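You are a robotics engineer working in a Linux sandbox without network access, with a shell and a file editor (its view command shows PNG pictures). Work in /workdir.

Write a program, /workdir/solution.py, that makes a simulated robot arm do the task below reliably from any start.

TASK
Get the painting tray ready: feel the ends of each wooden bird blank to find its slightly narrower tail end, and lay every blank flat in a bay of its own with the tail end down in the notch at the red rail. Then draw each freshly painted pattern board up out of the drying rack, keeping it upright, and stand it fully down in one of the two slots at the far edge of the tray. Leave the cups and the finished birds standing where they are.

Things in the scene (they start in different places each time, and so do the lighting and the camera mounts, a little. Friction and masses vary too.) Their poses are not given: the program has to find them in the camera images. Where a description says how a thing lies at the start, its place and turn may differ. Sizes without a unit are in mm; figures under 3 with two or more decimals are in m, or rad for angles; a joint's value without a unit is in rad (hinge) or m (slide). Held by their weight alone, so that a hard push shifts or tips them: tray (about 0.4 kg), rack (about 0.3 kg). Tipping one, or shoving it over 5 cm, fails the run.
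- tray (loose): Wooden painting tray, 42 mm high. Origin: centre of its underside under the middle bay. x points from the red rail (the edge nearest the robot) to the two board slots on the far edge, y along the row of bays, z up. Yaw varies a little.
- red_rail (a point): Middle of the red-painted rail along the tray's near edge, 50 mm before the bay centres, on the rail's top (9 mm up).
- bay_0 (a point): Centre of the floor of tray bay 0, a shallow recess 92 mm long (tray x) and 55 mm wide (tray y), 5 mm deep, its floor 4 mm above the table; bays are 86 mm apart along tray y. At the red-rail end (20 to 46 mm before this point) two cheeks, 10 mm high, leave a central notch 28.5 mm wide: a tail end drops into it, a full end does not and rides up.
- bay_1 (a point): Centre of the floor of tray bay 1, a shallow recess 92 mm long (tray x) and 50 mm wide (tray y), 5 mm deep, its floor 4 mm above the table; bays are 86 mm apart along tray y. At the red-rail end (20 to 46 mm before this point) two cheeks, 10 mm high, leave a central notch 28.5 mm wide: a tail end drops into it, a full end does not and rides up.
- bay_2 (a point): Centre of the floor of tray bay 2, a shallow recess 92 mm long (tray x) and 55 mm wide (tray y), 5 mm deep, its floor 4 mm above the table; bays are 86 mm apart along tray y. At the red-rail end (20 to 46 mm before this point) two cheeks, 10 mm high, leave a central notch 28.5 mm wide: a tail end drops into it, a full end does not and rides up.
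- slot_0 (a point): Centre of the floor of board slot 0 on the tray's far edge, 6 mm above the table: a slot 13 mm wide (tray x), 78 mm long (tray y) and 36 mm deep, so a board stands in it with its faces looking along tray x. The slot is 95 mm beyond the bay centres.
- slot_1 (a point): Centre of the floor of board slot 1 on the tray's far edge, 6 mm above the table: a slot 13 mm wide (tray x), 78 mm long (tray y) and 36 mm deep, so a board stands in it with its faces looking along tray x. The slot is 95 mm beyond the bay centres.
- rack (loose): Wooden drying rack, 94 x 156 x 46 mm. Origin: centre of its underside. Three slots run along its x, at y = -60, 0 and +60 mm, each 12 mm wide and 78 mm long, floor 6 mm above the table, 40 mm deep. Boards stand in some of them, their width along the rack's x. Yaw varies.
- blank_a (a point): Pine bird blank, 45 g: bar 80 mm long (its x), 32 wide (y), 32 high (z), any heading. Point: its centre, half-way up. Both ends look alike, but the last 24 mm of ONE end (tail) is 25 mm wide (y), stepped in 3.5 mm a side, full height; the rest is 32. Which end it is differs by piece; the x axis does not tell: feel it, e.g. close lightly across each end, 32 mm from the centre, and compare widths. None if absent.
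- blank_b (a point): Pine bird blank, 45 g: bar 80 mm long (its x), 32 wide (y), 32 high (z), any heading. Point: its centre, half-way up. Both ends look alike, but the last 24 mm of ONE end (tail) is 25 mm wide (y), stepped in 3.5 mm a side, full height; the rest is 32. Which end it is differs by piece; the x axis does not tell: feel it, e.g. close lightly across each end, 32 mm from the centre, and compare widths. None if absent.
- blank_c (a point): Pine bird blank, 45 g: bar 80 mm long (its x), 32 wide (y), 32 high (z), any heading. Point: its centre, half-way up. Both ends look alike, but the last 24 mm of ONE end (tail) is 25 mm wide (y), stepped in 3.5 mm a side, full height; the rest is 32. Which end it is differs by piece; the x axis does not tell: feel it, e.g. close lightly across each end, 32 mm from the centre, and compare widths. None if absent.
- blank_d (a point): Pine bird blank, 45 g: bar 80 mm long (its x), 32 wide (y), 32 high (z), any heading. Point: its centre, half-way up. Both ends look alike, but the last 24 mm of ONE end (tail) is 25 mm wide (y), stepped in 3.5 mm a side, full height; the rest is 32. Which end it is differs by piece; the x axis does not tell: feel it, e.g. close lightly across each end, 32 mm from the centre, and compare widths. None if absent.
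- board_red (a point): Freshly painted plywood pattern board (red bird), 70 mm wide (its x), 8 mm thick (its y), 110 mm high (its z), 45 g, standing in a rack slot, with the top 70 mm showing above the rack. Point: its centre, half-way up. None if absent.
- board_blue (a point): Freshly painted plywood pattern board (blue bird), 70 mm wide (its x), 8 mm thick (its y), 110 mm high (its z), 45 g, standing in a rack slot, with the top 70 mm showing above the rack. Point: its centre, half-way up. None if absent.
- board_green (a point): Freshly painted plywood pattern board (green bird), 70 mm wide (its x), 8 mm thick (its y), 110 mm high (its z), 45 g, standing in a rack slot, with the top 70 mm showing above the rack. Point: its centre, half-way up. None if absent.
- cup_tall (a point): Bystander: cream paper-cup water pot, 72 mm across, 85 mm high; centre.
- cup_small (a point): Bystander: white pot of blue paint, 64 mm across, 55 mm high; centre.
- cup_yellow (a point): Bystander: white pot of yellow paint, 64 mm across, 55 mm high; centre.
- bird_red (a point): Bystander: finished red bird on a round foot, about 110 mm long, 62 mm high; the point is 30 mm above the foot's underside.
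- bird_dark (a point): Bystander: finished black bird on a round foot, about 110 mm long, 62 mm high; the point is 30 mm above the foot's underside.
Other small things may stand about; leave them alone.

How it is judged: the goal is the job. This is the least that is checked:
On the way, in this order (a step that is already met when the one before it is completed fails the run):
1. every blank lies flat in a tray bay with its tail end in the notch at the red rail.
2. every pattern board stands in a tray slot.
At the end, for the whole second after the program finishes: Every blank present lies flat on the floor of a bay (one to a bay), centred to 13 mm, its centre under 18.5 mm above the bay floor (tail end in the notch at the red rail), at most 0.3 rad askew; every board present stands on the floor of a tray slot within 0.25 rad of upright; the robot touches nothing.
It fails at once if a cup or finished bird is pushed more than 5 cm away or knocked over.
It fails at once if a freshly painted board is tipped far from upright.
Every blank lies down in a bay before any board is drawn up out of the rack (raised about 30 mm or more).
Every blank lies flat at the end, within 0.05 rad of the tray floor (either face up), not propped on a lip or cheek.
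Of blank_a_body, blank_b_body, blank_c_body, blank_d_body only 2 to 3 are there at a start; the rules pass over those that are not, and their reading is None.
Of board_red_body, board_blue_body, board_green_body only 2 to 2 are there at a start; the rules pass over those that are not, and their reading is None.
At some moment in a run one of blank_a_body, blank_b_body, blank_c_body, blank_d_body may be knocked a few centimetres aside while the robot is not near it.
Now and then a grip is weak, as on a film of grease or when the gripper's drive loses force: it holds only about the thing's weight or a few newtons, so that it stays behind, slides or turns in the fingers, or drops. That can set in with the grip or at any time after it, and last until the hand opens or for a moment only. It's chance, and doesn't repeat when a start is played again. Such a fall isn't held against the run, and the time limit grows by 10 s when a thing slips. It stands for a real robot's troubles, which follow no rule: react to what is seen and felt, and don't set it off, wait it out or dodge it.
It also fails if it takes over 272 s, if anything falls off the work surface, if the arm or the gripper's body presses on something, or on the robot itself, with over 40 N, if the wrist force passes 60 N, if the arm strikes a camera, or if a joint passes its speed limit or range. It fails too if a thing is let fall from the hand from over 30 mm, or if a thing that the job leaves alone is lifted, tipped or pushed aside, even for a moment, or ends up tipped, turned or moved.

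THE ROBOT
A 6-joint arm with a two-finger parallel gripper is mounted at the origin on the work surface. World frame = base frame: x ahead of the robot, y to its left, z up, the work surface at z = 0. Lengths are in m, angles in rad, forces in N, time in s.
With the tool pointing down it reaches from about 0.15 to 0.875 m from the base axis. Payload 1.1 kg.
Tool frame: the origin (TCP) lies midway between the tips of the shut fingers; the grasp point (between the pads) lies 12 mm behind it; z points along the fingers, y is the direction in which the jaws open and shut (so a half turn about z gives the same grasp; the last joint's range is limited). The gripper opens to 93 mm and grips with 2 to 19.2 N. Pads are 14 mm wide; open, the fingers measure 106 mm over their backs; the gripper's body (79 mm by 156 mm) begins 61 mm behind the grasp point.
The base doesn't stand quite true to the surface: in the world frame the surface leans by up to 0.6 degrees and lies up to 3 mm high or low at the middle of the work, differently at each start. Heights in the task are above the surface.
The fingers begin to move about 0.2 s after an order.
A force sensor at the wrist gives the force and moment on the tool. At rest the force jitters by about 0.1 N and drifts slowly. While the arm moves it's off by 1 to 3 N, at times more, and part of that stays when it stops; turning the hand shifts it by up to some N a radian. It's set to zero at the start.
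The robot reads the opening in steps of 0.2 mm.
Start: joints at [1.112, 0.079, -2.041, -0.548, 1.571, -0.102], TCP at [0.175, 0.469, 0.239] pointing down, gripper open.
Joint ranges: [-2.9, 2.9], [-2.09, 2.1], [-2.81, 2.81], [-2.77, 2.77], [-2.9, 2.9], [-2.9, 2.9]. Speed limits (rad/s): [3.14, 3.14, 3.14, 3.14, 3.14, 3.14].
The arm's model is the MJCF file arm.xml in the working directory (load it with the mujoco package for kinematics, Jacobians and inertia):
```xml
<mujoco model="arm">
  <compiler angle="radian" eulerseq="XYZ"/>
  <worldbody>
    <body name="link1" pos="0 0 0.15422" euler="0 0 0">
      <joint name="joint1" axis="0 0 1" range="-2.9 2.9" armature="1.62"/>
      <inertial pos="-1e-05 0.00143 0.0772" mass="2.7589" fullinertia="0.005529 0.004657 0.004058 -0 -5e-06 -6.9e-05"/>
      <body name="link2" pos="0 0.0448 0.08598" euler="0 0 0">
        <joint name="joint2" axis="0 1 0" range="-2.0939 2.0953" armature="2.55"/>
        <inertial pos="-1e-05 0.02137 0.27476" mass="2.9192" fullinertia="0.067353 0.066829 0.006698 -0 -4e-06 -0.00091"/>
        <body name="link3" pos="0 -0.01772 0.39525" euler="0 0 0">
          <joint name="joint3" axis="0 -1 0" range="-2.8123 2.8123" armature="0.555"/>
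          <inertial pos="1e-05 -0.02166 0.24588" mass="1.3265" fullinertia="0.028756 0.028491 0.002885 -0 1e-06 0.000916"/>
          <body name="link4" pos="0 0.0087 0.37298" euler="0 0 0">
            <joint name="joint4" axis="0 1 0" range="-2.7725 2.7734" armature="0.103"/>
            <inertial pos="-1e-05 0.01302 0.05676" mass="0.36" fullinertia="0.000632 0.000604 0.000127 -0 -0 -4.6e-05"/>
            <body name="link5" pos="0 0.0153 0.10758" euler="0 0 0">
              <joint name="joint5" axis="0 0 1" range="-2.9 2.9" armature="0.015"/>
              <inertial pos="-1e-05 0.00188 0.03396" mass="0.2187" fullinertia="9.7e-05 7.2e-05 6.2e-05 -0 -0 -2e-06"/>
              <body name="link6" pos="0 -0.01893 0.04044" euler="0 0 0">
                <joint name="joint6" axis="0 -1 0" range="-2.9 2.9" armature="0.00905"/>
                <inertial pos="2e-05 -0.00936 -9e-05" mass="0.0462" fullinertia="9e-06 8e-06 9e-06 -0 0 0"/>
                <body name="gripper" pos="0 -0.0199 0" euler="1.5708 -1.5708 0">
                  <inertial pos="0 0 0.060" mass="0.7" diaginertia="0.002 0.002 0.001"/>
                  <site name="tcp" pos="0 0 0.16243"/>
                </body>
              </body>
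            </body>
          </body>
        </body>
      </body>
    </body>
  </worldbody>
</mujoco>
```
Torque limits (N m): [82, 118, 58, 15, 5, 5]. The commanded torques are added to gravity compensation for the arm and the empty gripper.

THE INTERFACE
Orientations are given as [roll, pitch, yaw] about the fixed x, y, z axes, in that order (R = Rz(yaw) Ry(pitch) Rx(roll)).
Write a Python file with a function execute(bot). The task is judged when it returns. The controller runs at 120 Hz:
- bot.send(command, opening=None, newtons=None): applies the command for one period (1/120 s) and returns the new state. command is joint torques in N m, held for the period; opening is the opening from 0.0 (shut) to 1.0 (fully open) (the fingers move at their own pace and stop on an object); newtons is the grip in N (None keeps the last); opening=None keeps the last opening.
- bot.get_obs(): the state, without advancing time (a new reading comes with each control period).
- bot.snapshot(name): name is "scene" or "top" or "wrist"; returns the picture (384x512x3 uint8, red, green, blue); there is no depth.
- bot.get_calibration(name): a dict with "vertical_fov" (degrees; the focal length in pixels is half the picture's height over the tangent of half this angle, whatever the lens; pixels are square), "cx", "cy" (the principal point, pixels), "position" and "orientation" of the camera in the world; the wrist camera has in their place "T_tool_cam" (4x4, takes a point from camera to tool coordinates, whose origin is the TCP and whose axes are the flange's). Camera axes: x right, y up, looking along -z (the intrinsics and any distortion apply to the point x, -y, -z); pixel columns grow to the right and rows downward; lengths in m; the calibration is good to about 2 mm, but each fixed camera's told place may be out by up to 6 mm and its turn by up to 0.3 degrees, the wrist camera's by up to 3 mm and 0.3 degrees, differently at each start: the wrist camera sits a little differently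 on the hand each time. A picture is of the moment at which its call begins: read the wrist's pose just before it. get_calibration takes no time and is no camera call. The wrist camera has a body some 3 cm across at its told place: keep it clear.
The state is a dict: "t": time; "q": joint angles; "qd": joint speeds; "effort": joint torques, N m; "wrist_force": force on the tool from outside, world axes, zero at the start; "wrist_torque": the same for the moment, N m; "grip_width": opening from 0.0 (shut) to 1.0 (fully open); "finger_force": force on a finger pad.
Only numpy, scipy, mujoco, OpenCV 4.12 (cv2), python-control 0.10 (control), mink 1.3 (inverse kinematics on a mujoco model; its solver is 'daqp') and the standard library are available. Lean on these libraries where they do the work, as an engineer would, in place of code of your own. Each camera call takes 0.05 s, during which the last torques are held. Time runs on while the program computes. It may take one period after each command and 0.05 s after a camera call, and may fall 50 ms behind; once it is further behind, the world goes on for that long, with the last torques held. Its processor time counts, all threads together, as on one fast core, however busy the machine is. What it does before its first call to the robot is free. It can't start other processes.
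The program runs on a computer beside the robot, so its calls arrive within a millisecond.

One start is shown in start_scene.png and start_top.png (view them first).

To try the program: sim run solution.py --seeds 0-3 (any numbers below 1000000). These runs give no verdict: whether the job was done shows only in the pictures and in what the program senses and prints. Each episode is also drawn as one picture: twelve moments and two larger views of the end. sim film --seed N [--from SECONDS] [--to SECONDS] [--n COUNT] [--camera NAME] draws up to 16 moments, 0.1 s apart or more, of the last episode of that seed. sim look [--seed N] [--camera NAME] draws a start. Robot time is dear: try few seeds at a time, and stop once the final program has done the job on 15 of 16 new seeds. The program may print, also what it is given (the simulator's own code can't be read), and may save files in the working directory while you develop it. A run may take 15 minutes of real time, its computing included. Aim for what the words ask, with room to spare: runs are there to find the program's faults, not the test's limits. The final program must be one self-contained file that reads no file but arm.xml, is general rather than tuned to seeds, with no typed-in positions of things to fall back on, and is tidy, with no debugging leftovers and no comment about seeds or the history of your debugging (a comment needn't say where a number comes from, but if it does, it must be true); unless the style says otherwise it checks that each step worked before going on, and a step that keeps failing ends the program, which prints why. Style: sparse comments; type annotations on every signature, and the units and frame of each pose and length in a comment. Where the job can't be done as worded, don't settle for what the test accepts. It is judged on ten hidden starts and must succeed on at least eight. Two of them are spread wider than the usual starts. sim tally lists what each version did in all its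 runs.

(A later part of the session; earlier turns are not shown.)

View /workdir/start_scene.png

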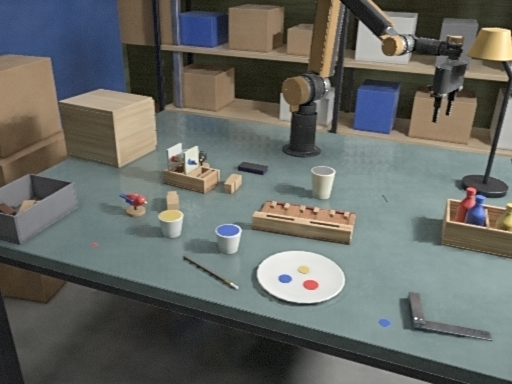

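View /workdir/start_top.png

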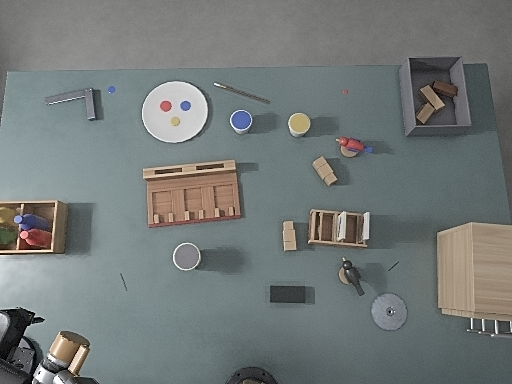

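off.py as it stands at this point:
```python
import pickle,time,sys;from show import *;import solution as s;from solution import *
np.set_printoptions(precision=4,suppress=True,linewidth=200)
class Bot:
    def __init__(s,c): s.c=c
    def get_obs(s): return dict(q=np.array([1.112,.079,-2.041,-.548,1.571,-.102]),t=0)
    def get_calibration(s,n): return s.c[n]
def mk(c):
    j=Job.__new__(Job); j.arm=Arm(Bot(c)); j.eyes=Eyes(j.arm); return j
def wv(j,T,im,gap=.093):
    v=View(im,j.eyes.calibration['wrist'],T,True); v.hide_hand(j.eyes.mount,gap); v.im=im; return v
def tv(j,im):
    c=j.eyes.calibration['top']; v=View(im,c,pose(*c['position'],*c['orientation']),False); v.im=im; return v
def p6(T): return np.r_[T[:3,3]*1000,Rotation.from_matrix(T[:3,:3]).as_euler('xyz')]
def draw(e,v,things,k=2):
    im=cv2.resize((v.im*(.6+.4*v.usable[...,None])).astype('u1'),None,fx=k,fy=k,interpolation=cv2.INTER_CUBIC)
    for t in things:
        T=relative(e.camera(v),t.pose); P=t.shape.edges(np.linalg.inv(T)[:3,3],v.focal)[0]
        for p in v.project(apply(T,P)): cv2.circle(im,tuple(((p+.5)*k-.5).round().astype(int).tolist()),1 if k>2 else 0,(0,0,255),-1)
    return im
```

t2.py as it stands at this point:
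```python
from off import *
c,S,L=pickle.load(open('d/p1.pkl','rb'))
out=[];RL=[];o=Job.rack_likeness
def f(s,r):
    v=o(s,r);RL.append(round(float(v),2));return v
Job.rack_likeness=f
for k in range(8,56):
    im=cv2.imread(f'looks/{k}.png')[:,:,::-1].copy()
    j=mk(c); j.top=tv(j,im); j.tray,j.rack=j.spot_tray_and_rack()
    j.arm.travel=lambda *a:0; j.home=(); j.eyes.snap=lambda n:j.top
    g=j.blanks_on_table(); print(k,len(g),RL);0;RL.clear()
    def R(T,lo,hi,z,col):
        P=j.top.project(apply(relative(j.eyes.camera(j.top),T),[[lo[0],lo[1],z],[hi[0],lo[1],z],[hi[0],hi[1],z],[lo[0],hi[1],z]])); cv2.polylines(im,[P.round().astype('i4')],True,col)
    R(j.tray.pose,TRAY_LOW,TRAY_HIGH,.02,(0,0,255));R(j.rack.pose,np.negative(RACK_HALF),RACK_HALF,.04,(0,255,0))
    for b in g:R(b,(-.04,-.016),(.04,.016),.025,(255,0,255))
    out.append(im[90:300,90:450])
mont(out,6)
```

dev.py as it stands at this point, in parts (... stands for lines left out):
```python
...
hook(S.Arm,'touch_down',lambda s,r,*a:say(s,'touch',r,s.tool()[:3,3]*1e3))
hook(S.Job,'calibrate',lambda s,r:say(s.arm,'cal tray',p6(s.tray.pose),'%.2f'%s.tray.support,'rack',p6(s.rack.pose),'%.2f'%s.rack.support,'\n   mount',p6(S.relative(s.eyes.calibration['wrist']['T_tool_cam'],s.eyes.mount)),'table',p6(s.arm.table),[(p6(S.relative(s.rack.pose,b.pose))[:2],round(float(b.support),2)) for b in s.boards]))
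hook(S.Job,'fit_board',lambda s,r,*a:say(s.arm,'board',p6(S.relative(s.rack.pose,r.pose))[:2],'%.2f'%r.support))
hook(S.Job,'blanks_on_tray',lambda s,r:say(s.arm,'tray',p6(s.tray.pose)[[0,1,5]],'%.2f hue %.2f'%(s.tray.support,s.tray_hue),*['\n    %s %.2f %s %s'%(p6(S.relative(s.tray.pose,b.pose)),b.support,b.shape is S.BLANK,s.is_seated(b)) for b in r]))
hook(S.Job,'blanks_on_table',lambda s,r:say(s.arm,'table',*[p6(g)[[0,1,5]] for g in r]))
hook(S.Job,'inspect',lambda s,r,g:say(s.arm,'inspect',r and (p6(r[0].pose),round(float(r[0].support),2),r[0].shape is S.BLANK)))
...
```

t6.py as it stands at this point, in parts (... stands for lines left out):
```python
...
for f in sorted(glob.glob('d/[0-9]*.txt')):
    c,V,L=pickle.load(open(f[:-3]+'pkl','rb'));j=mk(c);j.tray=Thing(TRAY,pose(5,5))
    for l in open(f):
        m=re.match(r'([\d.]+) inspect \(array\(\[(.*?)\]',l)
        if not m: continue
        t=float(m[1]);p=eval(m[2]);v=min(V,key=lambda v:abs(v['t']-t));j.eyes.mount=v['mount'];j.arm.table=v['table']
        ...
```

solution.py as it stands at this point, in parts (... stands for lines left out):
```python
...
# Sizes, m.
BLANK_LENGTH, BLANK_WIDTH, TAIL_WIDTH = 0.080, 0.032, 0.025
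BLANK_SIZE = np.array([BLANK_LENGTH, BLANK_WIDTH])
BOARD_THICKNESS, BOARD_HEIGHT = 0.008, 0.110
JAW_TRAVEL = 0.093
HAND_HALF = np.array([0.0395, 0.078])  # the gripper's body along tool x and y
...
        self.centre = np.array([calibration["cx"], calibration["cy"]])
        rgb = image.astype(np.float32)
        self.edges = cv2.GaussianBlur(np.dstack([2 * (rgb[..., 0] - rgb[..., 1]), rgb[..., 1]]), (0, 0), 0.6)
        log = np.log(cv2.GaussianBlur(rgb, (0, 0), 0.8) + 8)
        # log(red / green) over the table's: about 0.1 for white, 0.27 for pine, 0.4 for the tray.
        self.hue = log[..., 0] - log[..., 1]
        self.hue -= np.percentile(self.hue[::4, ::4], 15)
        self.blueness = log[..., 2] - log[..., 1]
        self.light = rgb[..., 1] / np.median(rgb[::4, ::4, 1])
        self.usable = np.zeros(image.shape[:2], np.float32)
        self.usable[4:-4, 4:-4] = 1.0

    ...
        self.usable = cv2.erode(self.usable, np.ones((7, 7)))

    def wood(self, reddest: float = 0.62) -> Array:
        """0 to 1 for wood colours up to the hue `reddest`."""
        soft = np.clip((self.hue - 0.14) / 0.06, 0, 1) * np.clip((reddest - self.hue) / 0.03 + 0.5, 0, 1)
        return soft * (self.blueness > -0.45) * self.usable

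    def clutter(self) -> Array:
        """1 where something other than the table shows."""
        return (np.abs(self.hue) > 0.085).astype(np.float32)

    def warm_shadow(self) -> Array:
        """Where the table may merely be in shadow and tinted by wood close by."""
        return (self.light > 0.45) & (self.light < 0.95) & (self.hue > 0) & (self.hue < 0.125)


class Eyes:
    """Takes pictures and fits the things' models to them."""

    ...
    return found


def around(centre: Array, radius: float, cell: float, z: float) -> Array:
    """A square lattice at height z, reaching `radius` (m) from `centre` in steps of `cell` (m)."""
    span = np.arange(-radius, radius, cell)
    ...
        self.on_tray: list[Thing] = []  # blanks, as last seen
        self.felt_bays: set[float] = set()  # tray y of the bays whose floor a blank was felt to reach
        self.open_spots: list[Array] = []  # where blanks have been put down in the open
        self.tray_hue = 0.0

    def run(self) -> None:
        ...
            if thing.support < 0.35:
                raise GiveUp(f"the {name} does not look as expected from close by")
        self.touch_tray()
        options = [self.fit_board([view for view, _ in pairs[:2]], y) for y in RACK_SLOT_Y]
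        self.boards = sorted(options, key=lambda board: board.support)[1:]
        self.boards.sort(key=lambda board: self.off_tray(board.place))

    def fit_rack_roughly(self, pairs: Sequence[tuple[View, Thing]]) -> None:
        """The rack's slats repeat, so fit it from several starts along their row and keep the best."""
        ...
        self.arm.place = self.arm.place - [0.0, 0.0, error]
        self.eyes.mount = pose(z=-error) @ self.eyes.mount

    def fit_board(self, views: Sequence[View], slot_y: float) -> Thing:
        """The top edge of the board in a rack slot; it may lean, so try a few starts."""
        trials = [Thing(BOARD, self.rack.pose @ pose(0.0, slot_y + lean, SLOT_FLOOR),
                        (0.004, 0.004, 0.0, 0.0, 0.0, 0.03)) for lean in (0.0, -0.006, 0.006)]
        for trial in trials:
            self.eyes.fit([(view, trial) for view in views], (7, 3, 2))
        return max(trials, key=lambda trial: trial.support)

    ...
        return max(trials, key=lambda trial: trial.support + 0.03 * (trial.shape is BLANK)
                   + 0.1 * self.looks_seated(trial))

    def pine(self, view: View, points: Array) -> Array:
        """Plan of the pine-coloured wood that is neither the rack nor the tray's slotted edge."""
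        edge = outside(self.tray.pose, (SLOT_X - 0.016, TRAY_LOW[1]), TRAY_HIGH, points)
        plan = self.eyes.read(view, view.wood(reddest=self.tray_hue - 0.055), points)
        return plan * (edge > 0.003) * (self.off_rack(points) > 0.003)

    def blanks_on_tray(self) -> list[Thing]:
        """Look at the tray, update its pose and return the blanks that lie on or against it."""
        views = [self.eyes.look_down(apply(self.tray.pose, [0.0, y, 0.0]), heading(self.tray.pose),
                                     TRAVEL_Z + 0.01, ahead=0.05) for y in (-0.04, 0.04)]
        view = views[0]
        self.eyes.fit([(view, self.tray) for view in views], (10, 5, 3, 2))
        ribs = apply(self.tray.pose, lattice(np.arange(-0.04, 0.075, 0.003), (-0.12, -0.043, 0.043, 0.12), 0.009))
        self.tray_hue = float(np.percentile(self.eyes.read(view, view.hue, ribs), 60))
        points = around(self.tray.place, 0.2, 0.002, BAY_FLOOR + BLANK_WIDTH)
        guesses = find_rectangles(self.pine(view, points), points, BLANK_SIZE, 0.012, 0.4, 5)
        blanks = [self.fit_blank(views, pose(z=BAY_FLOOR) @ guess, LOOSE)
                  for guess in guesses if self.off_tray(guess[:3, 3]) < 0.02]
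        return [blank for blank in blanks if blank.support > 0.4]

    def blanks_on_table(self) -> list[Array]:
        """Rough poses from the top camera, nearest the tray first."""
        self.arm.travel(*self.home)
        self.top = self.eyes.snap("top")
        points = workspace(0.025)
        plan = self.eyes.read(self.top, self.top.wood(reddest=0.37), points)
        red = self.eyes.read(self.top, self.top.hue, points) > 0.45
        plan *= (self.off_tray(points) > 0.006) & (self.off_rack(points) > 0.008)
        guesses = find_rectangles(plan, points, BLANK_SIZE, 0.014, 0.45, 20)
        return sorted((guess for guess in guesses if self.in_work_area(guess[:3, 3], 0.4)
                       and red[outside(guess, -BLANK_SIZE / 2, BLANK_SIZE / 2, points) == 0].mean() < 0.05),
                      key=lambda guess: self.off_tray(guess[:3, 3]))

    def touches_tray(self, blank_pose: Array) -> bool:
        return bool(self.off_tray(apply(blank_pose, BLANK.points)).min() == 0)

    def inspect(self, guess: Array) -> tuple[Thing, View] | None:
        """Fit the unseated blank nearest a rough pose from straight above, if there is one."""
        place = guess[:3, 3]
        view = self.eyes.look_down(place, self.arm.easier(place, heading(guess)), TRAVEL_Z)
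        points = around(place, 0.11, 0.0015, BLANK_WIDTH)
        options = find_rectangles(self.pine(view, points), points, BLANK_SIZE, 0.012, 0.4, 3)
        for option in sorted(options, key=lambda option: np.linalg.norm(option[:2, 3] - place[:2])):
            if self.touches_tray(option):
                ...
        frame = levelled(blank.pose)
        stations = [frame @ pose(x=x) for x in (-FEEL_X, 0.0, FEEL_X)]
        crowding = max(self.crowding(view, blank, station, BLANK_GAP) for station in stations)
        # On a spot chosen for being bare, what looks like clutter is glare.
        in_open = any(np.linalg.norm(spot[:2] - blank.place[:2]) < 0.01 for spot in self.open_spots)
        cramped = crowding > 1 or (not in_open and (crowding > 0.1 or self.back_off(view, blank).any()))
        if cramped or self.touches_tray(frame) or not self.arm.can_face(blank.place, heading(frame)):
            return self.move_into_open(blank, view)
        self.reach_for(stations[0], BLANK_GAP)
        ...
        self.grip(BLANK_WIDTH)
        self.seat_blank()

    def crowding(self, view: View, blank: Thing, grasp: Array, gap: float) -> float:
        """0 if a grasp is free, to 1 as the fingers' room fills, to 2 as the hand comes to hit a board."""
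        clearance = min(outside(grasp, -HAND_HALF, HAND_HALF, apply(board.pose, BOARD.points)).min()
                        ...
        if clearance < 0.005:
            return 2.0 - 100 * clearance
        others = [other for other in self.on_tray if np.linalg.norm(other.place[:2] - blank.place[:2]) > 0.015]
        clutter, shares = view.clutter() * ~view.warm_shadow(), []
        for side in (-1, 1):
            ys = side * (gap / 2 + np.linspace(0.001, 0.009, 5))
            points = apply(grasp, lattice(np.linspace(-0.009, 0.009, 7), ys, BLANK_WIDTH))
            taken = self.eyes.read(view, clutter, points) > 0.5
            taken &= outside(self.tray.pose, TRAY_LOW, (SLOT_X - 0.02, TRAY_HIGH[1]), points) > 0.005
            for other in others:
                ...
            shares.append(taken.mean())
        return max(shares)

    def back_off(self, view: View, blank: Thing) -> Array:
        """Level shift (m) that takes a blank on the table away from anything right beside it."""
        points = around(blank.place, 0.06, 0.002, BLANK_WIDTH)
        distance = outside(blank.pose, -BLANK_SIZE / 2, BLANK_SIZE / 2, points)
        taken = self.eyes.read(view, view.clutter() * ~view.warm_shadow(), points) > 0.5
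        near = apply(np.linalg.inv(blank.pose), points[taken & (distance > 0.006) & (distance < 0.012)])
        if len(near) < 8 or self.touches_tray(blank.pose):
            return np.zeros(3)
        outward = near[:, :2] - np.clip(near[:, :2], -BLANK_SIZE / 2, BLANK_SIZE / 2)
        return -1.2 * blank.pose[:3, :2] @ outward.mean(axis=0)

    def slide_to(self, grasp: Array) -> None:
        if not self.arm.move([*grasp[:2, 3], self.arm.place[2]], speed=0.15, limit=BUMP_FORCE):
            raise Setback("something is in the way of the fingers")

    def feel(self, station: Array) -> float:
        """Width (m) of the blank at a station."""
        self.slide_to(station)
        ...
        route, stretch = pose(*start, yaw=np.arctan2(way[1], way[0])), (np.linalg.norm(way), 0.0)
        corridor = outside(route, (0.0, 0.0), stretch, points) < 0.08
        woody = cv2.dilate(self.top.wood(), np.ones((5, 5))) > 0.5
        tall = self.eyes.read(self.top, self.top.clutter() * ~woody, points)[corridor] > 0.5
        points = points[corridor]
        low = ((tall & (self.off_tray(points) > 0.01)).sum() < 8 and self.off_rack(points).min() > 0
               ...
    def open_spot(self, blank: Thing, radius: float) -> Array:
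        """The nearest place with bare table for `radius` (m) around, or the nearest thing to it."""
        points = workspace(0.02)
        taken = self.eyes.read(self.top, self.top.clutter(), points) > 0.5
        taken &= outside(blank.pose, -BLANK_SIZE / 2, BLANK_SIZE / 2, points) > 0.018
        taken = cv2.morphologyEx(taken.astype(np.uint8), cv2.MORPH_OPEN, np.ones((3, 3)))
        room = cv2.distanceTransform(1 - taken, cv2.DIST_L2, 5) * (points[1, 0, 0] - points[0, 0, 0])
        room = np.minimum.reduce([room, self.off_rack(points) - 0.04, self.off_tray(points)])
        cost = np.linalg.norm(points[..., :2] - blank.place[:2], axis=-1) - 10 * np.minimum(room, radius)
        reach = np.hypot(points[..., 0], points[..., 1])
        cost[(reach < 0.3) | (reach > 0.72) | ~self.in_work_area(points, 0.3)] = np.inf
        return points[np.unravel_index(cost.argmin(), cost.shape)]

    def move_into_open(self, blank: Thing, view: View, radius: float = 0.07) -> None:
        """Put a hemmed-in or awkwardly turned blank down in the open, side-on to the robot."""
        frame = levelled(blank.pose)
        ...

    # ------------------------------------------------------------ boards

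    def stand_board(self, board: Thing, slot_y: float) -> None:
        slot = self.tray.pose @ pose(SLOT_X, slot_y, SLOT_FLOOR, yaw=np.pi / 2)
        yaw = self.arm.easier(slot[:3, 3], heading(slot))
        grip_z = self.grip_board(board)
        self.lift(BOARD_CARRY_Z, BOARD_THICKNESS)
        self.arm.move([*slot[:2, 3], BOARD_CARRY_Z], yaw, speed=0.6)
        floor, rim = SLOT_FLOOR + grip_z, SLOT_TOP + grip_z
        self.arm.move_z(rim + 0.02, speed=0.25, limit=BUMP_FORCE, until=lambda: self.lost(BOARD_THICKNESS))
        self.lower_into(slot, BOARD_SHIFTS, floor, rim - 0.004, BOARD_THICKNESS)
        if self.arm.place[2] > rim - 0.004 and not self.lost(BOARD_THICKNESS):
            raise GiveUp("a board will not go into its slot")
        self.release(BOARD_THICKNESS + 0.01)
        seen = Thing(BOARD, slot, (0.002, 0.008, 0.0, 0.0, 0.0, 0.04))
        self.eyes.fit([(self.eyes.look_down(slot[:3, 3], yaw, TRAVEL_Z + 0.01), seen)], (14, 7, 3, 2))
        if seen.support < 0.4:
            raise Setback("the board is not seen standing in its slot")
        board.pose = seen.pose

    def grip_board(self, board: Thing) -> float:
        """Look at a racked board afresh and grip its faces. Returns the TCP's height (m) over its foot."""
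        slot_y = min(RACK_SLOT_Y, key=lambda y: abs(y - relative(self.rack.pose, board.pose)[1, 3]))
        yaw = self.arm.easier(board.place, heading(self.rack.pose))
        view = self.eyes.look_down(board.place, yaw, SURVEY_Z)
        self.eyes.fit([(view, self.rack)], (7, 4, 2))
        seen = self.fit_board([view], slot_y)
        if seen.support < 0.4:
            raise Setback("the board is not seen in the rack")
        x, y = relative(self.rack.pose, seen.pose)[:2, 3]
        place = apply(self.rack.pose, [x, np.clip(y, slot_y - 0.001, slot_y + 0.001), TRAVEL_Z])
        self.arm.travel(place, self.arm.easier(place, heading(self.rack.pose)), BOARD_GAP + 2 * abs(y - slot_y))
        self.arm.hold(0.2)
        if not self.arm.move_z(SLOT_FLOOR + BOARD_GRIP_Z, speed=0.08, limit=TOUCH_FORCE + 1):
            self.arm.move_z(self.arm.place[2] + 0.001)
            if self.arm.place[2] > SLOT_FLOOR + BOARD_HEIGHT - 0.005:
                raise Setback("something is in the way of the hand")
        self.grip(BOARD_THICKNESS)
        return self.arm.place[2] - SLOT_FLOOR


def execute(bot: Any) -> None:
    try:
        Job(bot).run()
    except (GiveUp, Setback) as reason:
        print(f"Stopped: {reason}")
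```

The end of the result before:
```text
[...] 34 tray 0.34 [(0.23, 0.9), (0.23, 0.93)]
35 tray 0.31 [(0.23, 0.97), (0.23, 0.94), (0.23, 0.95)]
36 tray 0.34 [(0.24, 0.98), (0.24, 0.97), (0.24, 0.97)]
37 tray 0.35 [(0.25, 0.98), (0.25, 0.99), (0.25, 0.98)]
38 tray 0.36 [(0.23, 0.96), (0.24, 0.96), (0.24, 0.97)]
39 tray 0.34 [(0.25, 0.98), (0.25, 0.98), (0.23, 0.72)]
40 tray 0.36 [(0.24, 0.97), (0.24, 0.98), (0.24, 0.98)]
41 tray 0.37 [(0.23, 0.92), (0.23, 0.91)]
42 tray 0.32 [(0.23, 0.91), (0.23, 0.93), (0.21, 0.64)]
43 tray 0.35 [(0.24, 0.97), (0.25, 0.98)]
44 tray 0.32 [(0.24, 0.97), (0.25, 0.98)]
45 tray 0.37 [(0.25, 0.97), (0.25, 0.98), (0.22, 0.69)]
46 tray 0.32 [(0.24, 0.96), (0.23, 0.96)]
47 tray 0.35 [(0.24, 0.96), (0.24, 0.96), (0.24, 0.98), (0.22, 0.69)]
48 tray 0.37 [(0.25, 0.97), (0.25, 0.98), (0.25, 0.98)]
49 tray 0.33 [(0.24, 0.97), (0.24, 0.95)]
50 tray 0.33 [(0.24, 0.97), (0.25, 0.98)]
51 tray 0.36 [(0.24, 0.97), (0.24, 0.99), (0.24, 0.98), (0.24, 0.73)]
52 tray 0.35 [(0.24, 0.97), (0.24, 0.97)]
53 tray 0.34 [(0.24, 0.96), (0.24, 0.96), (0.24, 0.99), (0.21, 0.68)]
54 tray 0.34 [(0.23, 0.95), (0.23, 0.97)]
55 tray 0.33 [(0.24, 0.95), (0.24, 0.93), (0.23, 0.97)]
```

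```bash
cd /workdir; cat > t8.py <<'E'
from off import *
import glob
def H(v): return cv2.cvtColor(cv2.GaussianBlur(v.im.astype('f4'),(0,0),1),cv2.COLOR_RGB2HSV)[...,0].copy()
for f in sorted(glob.glob('d/[0-9]*.pkl')):
    c,V,L=pickle.load(open(f,'rb'));j=mk(c)
    i=[k for k,v in enumerate(V) if not v['w']][-1];j.eyes.mount=V[i]['mount'];j.arm.table=V[i]['table']
    j.top=tv(j,V[0]['im']);j.tray,j.rack=j.spot_tray_and_rack();vs=[wv(j,v['T'],v['im']) for v in V[i-2:i]]
    j.eyes.fit([(v,j.tray) for v in vs],(20,10,5,3,2));v=vs[1]
    rd=lambda im,xs,ys,z:np.percentile(j.eyes.read(v,im,apply(j.tray.pose,lattice(xs,ys,z))),[5,50,95]).round(3)
    print(f,*[rd(im,*a) for im in (v.hue,H(v)) for a in ((np.linspace(.05,.075,9),np.linspace(-.12,.12,40),.009),(np.linspace(-.02,.03,12),(.08,.086,.092),.036))])
c,S,L=pickle.load(open('d/p1.pkl','rb'))
for k in (13,14,15,17,25,35,37,41,45):
    im=cv2.imread(f'looks/{k}.png')[:,:,::-1].copy()
    j=mk(c); j.top=tv(j,im); j.tray,j.rack=j.spot_tray_and_rack();j.arm.travel=lambda *a:0; j.home=(); j.eyes.snap=lambda n:j.top
    g=j.blanks_on_table();h=H(j.top);rd=lambda T,xs,ys,z:np.median(j.eyes.read(j.top,h,apply(T,lattice(xs,ys,z))))
    print(k,rd(j.tray.pose,np.linspace(-.01,.07,20),np.linspace(-.12,.12,40),.009),rd(g[0],np.linspace(-.03,.03,9),(-.004,.004),.025))
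E
python t8.py
```

```text
d/262915.pkl [0.366 0.384 0.399] [0.277 0.281 0.294] [23.436 24.065 24.6  ] [32.415 32.614 32.743]
d/275904.pkl [0.387 0.42  0.44 ] [0.283 0.285 0.291] [23.284 23.809 24.522] [32.083 32.347 32.527]
d/278297.pkl [0.39  0.404 0.426] [0.276 0.279 0.288] [24.521 25.055 25.623] [30.623 30.775 30.963]
d/282424.pkl [0.401 0.429 0.476] [0.278 0.284 0.299] [20.818 21.881 22.397] [30.984 31.373 31.665]
d/283101.pkl [0.413 0.484 0.525] [0.285 0.287 0.29 ] [22.689 23.379 23.908] [31.709 31.964 32.082]
d/283403.pkl [0.399 0.444 0.473] [0.277 0.281 0.298] [22.596 23.142 24.211] [31.438 31.769 31.956]
d/289212.pkl [0.39  0.421 0.455] [0.282 0.284 0.286] [24.14  25.001 25.657] [31.882 32.045 32.237]
d/292297.pkl [0.389 0.412 0.431] [0.283 0.294 0.302] [22.409 23.056 24.049] [30.879 31.354 31.809]
d/297989.pkl [0.401 0.429 0.466] [0.267 0.274 0.286] [20.564 21.419 22.091] [31.27  31.474 31.637]
13 22.5503 32.19182
14 22.573454 31.569187
15 23.038921 33.13149
17 23.507696 31.110538
25 22.693886 31.534912
35 22.452948 31.84888
37 26.457094 31.857445
41 19.826693 30.900726
45 22.746738 32.542313
```

```bash
cd /workdir; python - <<'E'
s=open('solution.py').read()
def rep(a,b):
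    global s
    assert a in s,a
    s=s.replace(a,b)
def between(a,b,new):
    global s
    i=s.index(a); k=s.index(b,i); s=s[:i]+new+s[k:]
between("        log = np.log(cv2","        self.usable = np.zeros",'''        smooth = cv2.GaussianBlur(rgb, (0, 0), 0.8)
        log = np.log(smooth + 8)
        # log(red / green) over the table's: about 0.1 for white or grey, 0.27 for pine, 0.4 for the tray.
        self.warmth = log[..., 0] - log[..., 1]
        self.warmth -= np.percentile(self.warmth[::4, ::4], 15)
        table = np.abs(self.warmth) < 0.04
        self.blueness = log[..., 2] - log[..., 1]
        self.blueness -= np.median(self.blueness[table])
        self.light = smooth[..., 1] / np.median(smooth[table, 1])
        self.tint = cv2.cvtColor(smooth, cv2.COLOR_RGB2HSV)[..., 0].copy()  # degrees; glare leaves it alone
''')
s=s.replace("self.hue","self.warmth").replace("top.hue","top.warmth").replace("up to the hue `reddest`","up to the warmth `reddest`")
rep("self.blueness > -0.45","self.blueness > -0.44")
between("    def warm_shadow","class Eyes",'''    def obstacles(self) -> Array:
        """Like clutter, for close views: wood tints the shadows round it, and dark things count."""
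        shadow = (self.light < 0.95) & (self.blueness < -0.025) & (self.warmth > 0) & (self.warmth < 0.135)
        return np.maximum(self.clutter() * ~shadow, self.light < 0.35)


''')
rep("self.tray_hue = 0.0","self.tray_tint = 0.0  # degrees")
rep("""        options = [self.fit_board([view for view, _ in pairs[:2]], y) for y in RACK_SLOT_Y]
        self.boards = sorted(options, key=lambda board: board.support)[1:]
        self.boards.sort(key=lambda board: self.off_tray(board.place))
""",'''        self.boards = self.find_boards([view for view, _ in pairs[:2]])

    def find_boards(self, views: Sequence[View]) -> list[Thing]:
        """The boards in the two slots over which every view shows a pale edge, nearest the tray first."""
        def paleness(board: Thing) -> float:
            edge = apply(board.pose, lattice(np.linspace(-0.03, 0.03, 20), (-0.002, 0.002), BOARD_HEIGHT))
            return sum(self.eyes.read(view, np.float32((view.warmth > 0.06) & (view.light > 1.0)), edge).mean()
                       for view in views)

        options = [Thing(BOARD, self.rack.pose @ pose(0.0, y, SLOT_FLOOR)) for y in RACK_SLOT_Y]
        return sorted(sorted(options, key=paleness)[1:], key=lambda board: self.off_tray(board.place))
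''')
rep("def fit_board(self, views: Sequence[View], slot_y","def fit_board(self, view: View, slot_y")
rep("self.eyes.fit([(view, trial) for view in views], (7, 3, 2))","self.eyes.fit([(view, trial)], (7, 3, 2))")
rep("self.fit_board([view], slot_y)","self.fit_board(view, slot_y)")
between("    def pine(","    def touches_tray",'''    def pine(self, view: View, points: Array) -> Array:
        """Plan of the wood that is neither the rack nor the tray, whose body is redder than pine."""
        edge = outside(self.tray.pose, (SLOT_X - 0.016, TRAY_LOW[1]), TRAY_HIGH, points)
        yellower = self.eyes.read(view, np.float32((view.tint > self.tray_tint + 3) & (view.tint < 60)), points)
        plan = self.eyes.read(view, view.wood(0.5), points) * np.maximum(yellower, self.off_tray(points) > 0.015)
        return plan * (edge > 0.003) * (self.off_rack(points) > 0.003)

    def blanks_on_tray(self) -> list[Thing]:
        """Look at the tray from two places, update its pose and return the blanks on or against it."""
        views = [self.eyes.look_down(apply(self.tray.pose, [0.0, y, 0.0]), heading(self.tray.pose),
                                     TRAVEL_Z + 0.01, ahead=0.05) for y in (-0.04, 0.04)]
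        self.eyes.fit([(view, self.tray) for view in views], (10, 5, 3, 2))
        strip = apply(self.tray.pose, lattice(np.linspace(0.05, 0.075, 9), np.linspace(-0.12, 0.12, 40), 0.009))
        self.tray_tint = float(np.median(self.eyes.read(views[0], views[0].tint, strip)))
        points = around(self.tray.place, 0.2, 0.002, BAY_FLOOR + BLANK_WIDTH)
        plan = np.minimum(*(self.pine(view, points) for view in views))
        seats = [self.tray.pose @ pose(SEAT_X, y) for y in BAY_Y]
        guesses = [seat for seat in seats if filled(plan, points, seat) > 0.5]
        guesses += [guess for guess in find_rectangles(plan, points, BLANK_SIZE, 0.012, 0.35, 5)
                    if self.off_tray(guess[:3, 3]) < 0.02]
        fits = [self.fit_blank(views, pose(z=BAY_FLOOR) @ guess, LOOSE) for guess in guesses]
        blanks: list[Thing] = []
        for fit in sorted(fits, key=lambda fit: (self.is_seated(fit), fit.support), reverse=True):
            apart = all(np.linalg.norm(fit.place[:2] - other.place[:2]) > 0.025 for other in blanks)
            if apart and fit.support > 0.35:
                blanks.append(fit)
        return blanks

    def blanks_on_table(self) -> list[Array]:
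        """Rough poses from the top camera, nearest the tray first."""
        self.arm.travel(*self.home)
        self.top = self.eyes.snap("top")
        points = workspace(0.025)
        wood = self.eyes.read(self.top, self.top.wood(reddest=0.37), points)
        red = self.eyes.read(self.top, self.top.warmth, points) > 0.45
        plan = wood * (self.off_tray(points) > 0.006) * (self.off_rack(points) > 0.008)
        guesses = [guess for guess in find_rectangles(plan, points, BLANK_SIZE, 0.014, 0.45, 20)
                   if self.in_work_area(guess[:3, 3], 0.4) and np.hypot(*guess[:2, 3]) < 0.82
                   and filled(wood, points, guess) > 0.72 and filled(red, points, guess) < 0.15]
        return sorted(guesses, key=lambda guess: self.off_tray(guess[:3, 3]))

''')
rep("def around(",'''def filled(plan: Array, points: Array, blank_pose: Array) -> float:
    """Mean of a plan over a blank's footprint, 4 mm in from its edges."""
    half = BLANK_SIZE / 2 - 0.004
    return float(plan[outside(blank_pose, -half, half, points) == 0].mean())


def around(''')
rep("""        # On a spot chosen for being bare, what looks like clutter is glare.
        in_open = any(np.linalg.norm(spot[:2] - blank.place[:2]) < 0.01 for spot in self.open_spots)
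        cramped = crowding > 1 or (not in_open and (crowding > 0.1 or self.back_off(view, blank).any()))
""","""        cramped = crowding > 0.1 or self.back_off(view, blank).any()
""")
rep("    def crowding(",'''    def obstacles(self, view: View, blank: Thing) -> Array:
        """Picture mask of what may be in the way. On a spot chosen for being bare, white is glare."""
        in_open = any(np.linalg.norm(spot[:2] - blank.place[:2]) < 0.01 for spot in self.open_spots)
        return view.obstacles() * ~(in_open & (view.light > 1.1) & (view.warmth < 0.14))

    def crowding(''')
rep("clutter, shares = view.clutter() * ~view.warm_shadow(), []","obstacles, shares = self.obstacles(view, blank), []")
rep("self.eyes.read(view, clutter, points)","self.eyes.read(view, obstacles, points)")
between("    def back_off(","    def slide_to",'''    def back_off(self, view: View, blank: Thing) -> Array:
        """Level shift (m) that takes a blank on the table clear of anything right beside or over it."""
        points, half = around(blank.place, 0.1, 0.002, BLANK_WIDTH), BLANK_SIZE / 2
        distance = outside(blank.pose, -half, half, points)
        beside = (self.eyes.read(view, self.obstacles(view, blank), points) > 0.5) & (distance > 0.006)
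        near = apply(np.linalg.inv(blank.pose), points[beside & (distance < 0.012)])[:, :2]
        if len(near) < 8 or self.touches_tray(blank.pose):
            return np.zeros(3)
        away = -blank.pose[:3, :2] @ (near - np.clip(near, -half, half)).mean(axis=0)
        away /= max(np.linalg.norm(away), 0.005)
        core = outside(blank.pose, 0.006 - half, half - 0.006, points) == 0
        foreign = points[beside | (core & (self.eyes.read(view, view.wood(), points) < 0.1))]
        return min((step * away for step in np.arange(0.01, 0.056, 0.005)), key=lambda shift: max(
            2, (outside(blank.pose, -half, half, foreign - shift) < 0.01).sum()))

''')
rep("""        taken = self.eyes.read(self.top, self.top.clutter(), points) > 0.5
        taken &= outside(blank.pose, -BLANK_SIZE / 2, BLANK_SIZE / 2, points) > 0.018
        taken = cv2.morphologyEx(taken.astype(np.uint8), cv2.MORPH_OPEN, np.ones((3, 3)))
        room = cv2.distanceTransform(1 - taken, cv2.DIST_L2, 5)""","""        taken = self.eyes.read(self.top, self.top.clutter(), points) > 0.5
        taken &= outside(blank.pose, -BLANK_SIZE / 2, BLANK_SIZE / 2, points) > 0.018
        taken = cv2.morphologyEx(np.uint8(taken), cv2.MORPH_OPEN, np.ones((2, 2)))
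        taken |= self.eyes.read(self.top, self.top.light, points) < 0.55
        room = cv2.distanceTransform(1 - taken, cv2.DIST_L2, 5)""")
rep("radius: float = 0.07)","radius: float = 0.085)")
rep("""        tall = self.eyes.read(self.top, self.top.clutter() * ~woody, points)[corridor] > 0.5""",
"""        standing = np.maximum(self.top.clutter() * ~woody, self.top.light < 0.5)
        tall = self.eyes.read(self.top, standing, points)[corridor] > 0.5""")
between("    def stand_board(","def execute(",'''    def stand_board(self, board: Thing, slot_y: float) -> None:
        turn, width = self.grip_board(board)
        slot = self.tray.pose @ pose(SLOT_X, slot_y, SLOT_FLOOR, yaw=np.pi / 2)
        yaw = self.arm.easier(slot[:3, 3], heading(slot) + turn)
        self.lift(BOARD_CARRY_Z, width)
        self.arm.move([*slot[:2, 3], BOARD_CARRY_Z], yaw, speed=0.6)
        floor, rim = SLOT_FLOOR + BOARD_GRIP_Z, SLOT_TOP + BOARD_GRIP_Z
        self.arm.move_z(rim + 0.02, speed=0.25, limit=BUMP_FORCE, until=lambda: self.lost(width))
        self.lower_into(slot, BOARD_SHIFTS, floor, rim - 0.004, width)
        if self.arm.place[2] > rim - 0.004 and not self.lost(width):
            raise GiveUp("a board will not go into its slot")
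        self.release(width + 0.01)
        seen = Thing(BOARD, slot, (0.002, 0.008, 0.0, 0.0, 0.0, 0.04))
        self.eyes.fit([(self.eyes.look_down(slot[:3, 3], yaw, TRAVEL_Z + 0.01), seen)], (14, 7, 3, 2))
        if seen.support < 0.4:
            raise Setback("the board is not seen standing in its slot")
        board.pose = seen.pose

    def grip_board(self, board: Thing) -> tuple[float, float]:
        """Look at a racked board afresh and grip its faces, or its edges if the hand has no room.

        Returns the hand's heading from the board's (rad) and the width between the pads (m).
        """
        slot_y = min(RACK_SLOT_Y, key=lambda y: abs(y - relative(self.rack.pose, board.pose)[1, 3]))
        view = self.eyes.look_down(board.place, self.arm.easier(board.place, heading(self.rack.pose)), SURVEY_Z)
        self.eyes.fit([(view, self.rack)], (7, 4, 2))
        seen = self.fit_board(view, slot_y)
        if seen.support < 0.4:
            raise Setback("the board is not seen in the rack")
        x, y = relative(self.rack.pose, seen.pose)[:2, 3]
        place = apply(self.rack.pose, [x, np.clip(y, slot_y - 0.001, slot_y + 0.001), TRAVEL_Z])
        for turn, width, gap in ((0.0, BOARD_THICKNESS, BOARD_GAP + 2 * abs(y - slot_y)),
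                                 (np.pi / 2, BOARD_WIDTH, JAW_TRAVEL)):
            self.arm.travel(place, self.arm.easier(place, heading(self.rack.pose) + turn), gap)
            self.arm.hold(0.2)
            if self.arm.move_z(SLOT_FLOOR + BOARD_GRIP_Z, speed=0.08, limit=TOUCH_FORCE + 1):
                self.grip(width)
                return turn, width
        raise Setback("something is in the way of the hand")


''')
rep("BOARD_THICKNESS, BOARD_HEIGHT = 0.008, 0.110","BOARD_WIDTH, BOARD_THICKNESS, BOARD_HEIGHT = 0.070, 0.008, 0.110")
open('solution.py','w').write(s)
d=open('dev.py').read().replace("s.tray_hue","s.tray_tint");open('dev.py','w').write(d)
E
cat > t9.py <<'E'
from off import *
import glob,re
for f in sorted(glob.glob('d/[0-9]*.pkl')):
    c,V,L=pickle.load(open(f,'rb'));j=mk(c);j.felt_bays=set();j.open_spots=[];j.on_tray=[]
    j.eyes.mount=V[-1]['mount'];j.arm.table=V[-1]['table'];j.top=tv(j,V[0]['im']);j.tray,j.rack=j.spot_tray_and_rack()
    vs=[wv(j,v['T'],v['im']) for v in V[1:6]];j.fit_rack_roughly([(v,j.rack) for v in vs[:2]]);j.eyes.fit([(v,j.tray) for v in vs[2:]],(20,10,5,3))
    j.boards=j.find_boards(vs[:2]);print(f,[round(relative(j.rack.pose,b.pose)[1,3],2) for b in j.boards])
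    for i,v in enumerate(V):
        if i and not v['w']:
            q=[wv(j,u['T'],u['im']) for u in V[i-2:i]];j.eyes.look_down=lambda *a,**k:q.pop(0)
            print('  %d'%v['t'],[(round(relative(j.tray.pose,b.pose)[1,3]*1e3),round(float(b.support),2),int(j.is_seated(b))) for b in j.blanks_on_tray()],end='')
    print()
    for l in open(f[:-3]+'txt'):
        m=re.match(r'([\d.]+) inspect \(array\(\[(.*?)\]',l)
        if not m: continue
        t=float(m[1]);p=eval(m[2]);v=min(V,key=lambda v:abs(v['t']-t));w=wv(j,v['T'],v['im']);b=Thing(BLANK,pose(p[0]/1e3,p[1]/1e3,yaw=np.radians(p[5])))
        j.top=tv(j,[u for u in V if not u['w'] and u['t']<t][-1]['im']); j.eyes.look_down=lambda *a,**k:w
        r=j.inspect(b.pose)
        print('     I',t,r and round(float(r[0].support),2),j.back_off(w,b).round(3)*1e3,'%.2f'%max(j.crowding(w,b,b.pose@pose(x=x),.045) for x in (-.029,0,.029)),(j.open_spot(b,.085)-b.place)[:2].round(3))
E
python t9.py; python t2.py | awk '{printf "%s:%s ",$1,$2}'
```

```text
d/262915.pkl [np.float64(0.0), np.float64(-0.06)]
  19 []  37 [(87, 0.6, 1)]  54 [(0, 0.64, 1), (86, 0.62, 1)]
     I 21.7 0.93 [0. 0. 0.] 0.00 [-0.093 -0.052]
     I 39.8 0.96 [0. 0. 0.] 0.00 [0.053 0.053]
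d/275904.pkl [np.float64(0.06), np.float64(-0.06)]
  18 []  37 [(87, 0.62, 1)]  52 [(87, 0.62, 1)]  71 [(0, 0.63, 1), (87, 0.63, 1)]  105 [(0, 0.64, 1), (87, 0.61, 1)]
     I 21.8 0.93 [0. 0. 0.] 0.00 [-0.129 -0.032]
     I 39.8 0.89 [-10.  -1.   0.] 0.06 [ 0.021 -0.104]
     I 54.1 0.93 [0. 0. 0.] 0.00 [ 0.036 -0.099]
d/278297.pkl [np.float64(0.0), np.float64(-0.06)]
  19 []  39 [(87, 0.61, 1)]  58 [(0, 0.66, 1), (87, 0.62, 1)]  93 [(4, 0.63, 1), (87, 0.6, 1)]
     I 21.3 0.91 [0. 0. 0.] 0.00 [0.065 0.027]
     I 42.5 0.88 [0. 0. 0.] 0.00 [0.065 0.028]
d/282424.pkl [np.float64(0.06), np.float64(-0.06)]
  18 []  38 [(86, 0.61, 1)]  55 [(0, 0.67, 1), (87, 0.6, 1)]  75 [(0, 0.67, 1), (-87, 0.61, 1), (87, 0.59, 1)]  107 [(0, 0.68, 1), (86, 0.6, 1), (-87, 0.57, 1)]
     I 21.3 0.83 [0. 0. 0.] 0.00 [ 0.088 -0.001]
     I 41.1 0.88 [0. 0. 0.] 0.00 [-0.03   0.083]
     I 58.1 0.96 [0. 0. 0.] 0.00 [0.001 0.   ]
d/283101.pkl [np.float64(0.06), np.float64(0.0)]
  19 []  34 []  50 []  69 []  92 []  108 [(-54, 0.69, 0)]  123 []  141 [(87, 0.56, 1)]  160 [(0, 0.67, 1), (86, 0.58, 1)]  190 [(0, 0.65, 1), (87, 0.6, 1)]
     I 22.4 0.87 [0. 0. 0.] 0.00 [0.019 0.061]
     I 37.1 0.9 [0. 0. 0.] 0.00 [ 0.068 -0.   ]
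     I 53.8 0.91 [0. 0. 0.] 0.00 [ 0.062 -0.014]
     I 72.7 0.93 [0. 0. 0.] 0.00 [ 0.062 -0.014]
     I 95.0 0.88 [0. 0. 0.] 0.00 [ 0.064 -0.005]
     I 111.0 0.92 [0. 0. 0.] 0.00 [-0.016 -0.16 ]
     I 125.4 0.92 [0. 0. 0.] 0.00 [ 0.045 -0.15 ]
     I 144.5 0.9 [-10.   3.   0.] 0.00 [0.009 0.085]
d/283403.pkl [np.float64(0.06), np.float64(0.0)]
  19 []  37 [(87, 0.61, 1)]  51 [(87, 0.63, 1)]  72 [(87, 0.62, 1), (0, 0.61, 1)]  91 [(0, 0.63, 1), (87, 0.62, 1), (-87, 0.55, 1)]  125 [(0, 0.65, 1), (87, 0.63, 1), (-87, 0.58, 1)]
     I 22.0 0.96 [0. 0. 0.] 0.00 [0.008 0.072]
     I 40.0 0.92 [0. 0. 0.] 0.00 [0.067 0.05 ]
     I 53.7 0.9 [0. 0. 0.] 0.00 [0.072 0.042]
     I 75.5 0.81 [0. 0. 0.] 0.00 [0.039 0.043]
d/289212.pkl [np.float64(0.06), np.float64(0.0)]
  18 []  37 [(87, 0.59, 1)]  51 [(87, 0.63, 1)]  70 [(87, 0.62, 1), (0, 0.58, 1)]  86 [(87, 0.62, 1), (0, 0.61, 1)]  107 [(87, 0.63, 1), (0, 0.61, 1), (-86, 0.59, 1)]  136 [(87, 0.64, 1), (-87, 0.61, 1), (0, 0.56, 1)]
     I 20.3 0.93 [0. 0. 0.] 0.00 [0.059 0.015]
     I 40.2 0.91 [0. 0. 0.] 0.00 [0.019 0.063]
     I 54.2 0.89 [0. 0. 0.] 0.00 [0.03  0.075]
     I 73.9 0.85 [0. 0. 0.] 2.00 [-0.013  0.076]
     I 89.4 0.92 [0. 0. 0.] 0.00 [-0.004  0.015]
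d/292297.pkl [np.float64(-0.0), np.float64(-0.06)]
  18 []  35 [(87, 0.59, 1)]  56 [(0, 0.67, 1), (87, 0.6, 1)]  77 [(87, 0.6, 1), (4, 0.59, 1), (-86, 0.58, 1)]  107 [(4, 0.61, 1), (86, 0.6, 1), (-86, 0.59, 1)]
     I 20.4 0.81 [0. 0. 0.] 0.00 [ 0.039 -0.039]
     I 38.9 0.93 [0. 0. 0.] 0.00 [-0.106  0.06 ]
     I 59.9 0.91 [0. 0. 0.] 0.00 [-0.055  0.108]
d/297989.pkl [np.float64(0.06), np.float64(0.0)]
  19 []  35 [(87, 0.6, 1)]  55 [(0, 0.64, 1), (87, 0.61, 1)]  72 [(0, 0.66, 1), (87, 0.61, 1)]  93 [(0, 0.65, 1), (91, 0.65, 0)]  107 [(0, 0.63, 1), (87, 0.6, 1)]  128 [(0, 0.67, 1), (91, 0.64, 0)]  132 [(0, 0.65, 1), (87, 0.55, 0)]  145 [(0, 0.66, 1), (87, 0.62, 1)]  167 [(0, 0.65, 1), (87, 0.58, 0)]  180 [(1, 0.67, 1), (86, 0.6, 1)]  202 [(0, 0.66, 1), (91, 0.67, 0)]
     I 21.4 0.89 [0. 0. 0.] 0.00 [ 0.025 -0.104]
     I 38.2 0.9 [0. 0. 0.] 0.00 [-0.012 -0.013]
     I 59.2 0.88 [-27.  29.   0.] 0.86 [-0.     0.071]
     I 75.4 0.88 [-8.  6.  0.] 0.57 [0.053 0.048]
     I 95.0 0.46 [0. 0. 0.] 0.00 [-0.048 -0.304]
     I 110.4 0.87 [0. 0. 0.] 0.00 [ 0.005 -0.033]
     I 133.7 0.56 [0. 0. 0.] 0.00 [-0.048 -0.308]
     I 147.9 0.94 [0. 0. 0.] 0.00 [ 0.006 -0.039]
     I 168.6 0.54 [0. 0. 0.] 0.00 [-0.045 -0.308]
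     I 182.8 0.88 [0. 0. 0.] 0.00 [ 0.006 -0.036]
8:3 9:2 10:3 11:3 12:2 13:3 14:2 15:2 16:2 17:3 18:2 19:3 20:3 21:2 22:3 23:2 24:2 25:3 26:2 27:2 28:4 29:2 30:2 31:2 32:2 33:3 34:2 35:3 36:3 37:3 38:3 39:3 40:3 41:2 42:2 43:2 44:2 45:2 46:2 47:4 48:3 49:2 50:2 51:3 52:2 53:4 54:2 55:3
```

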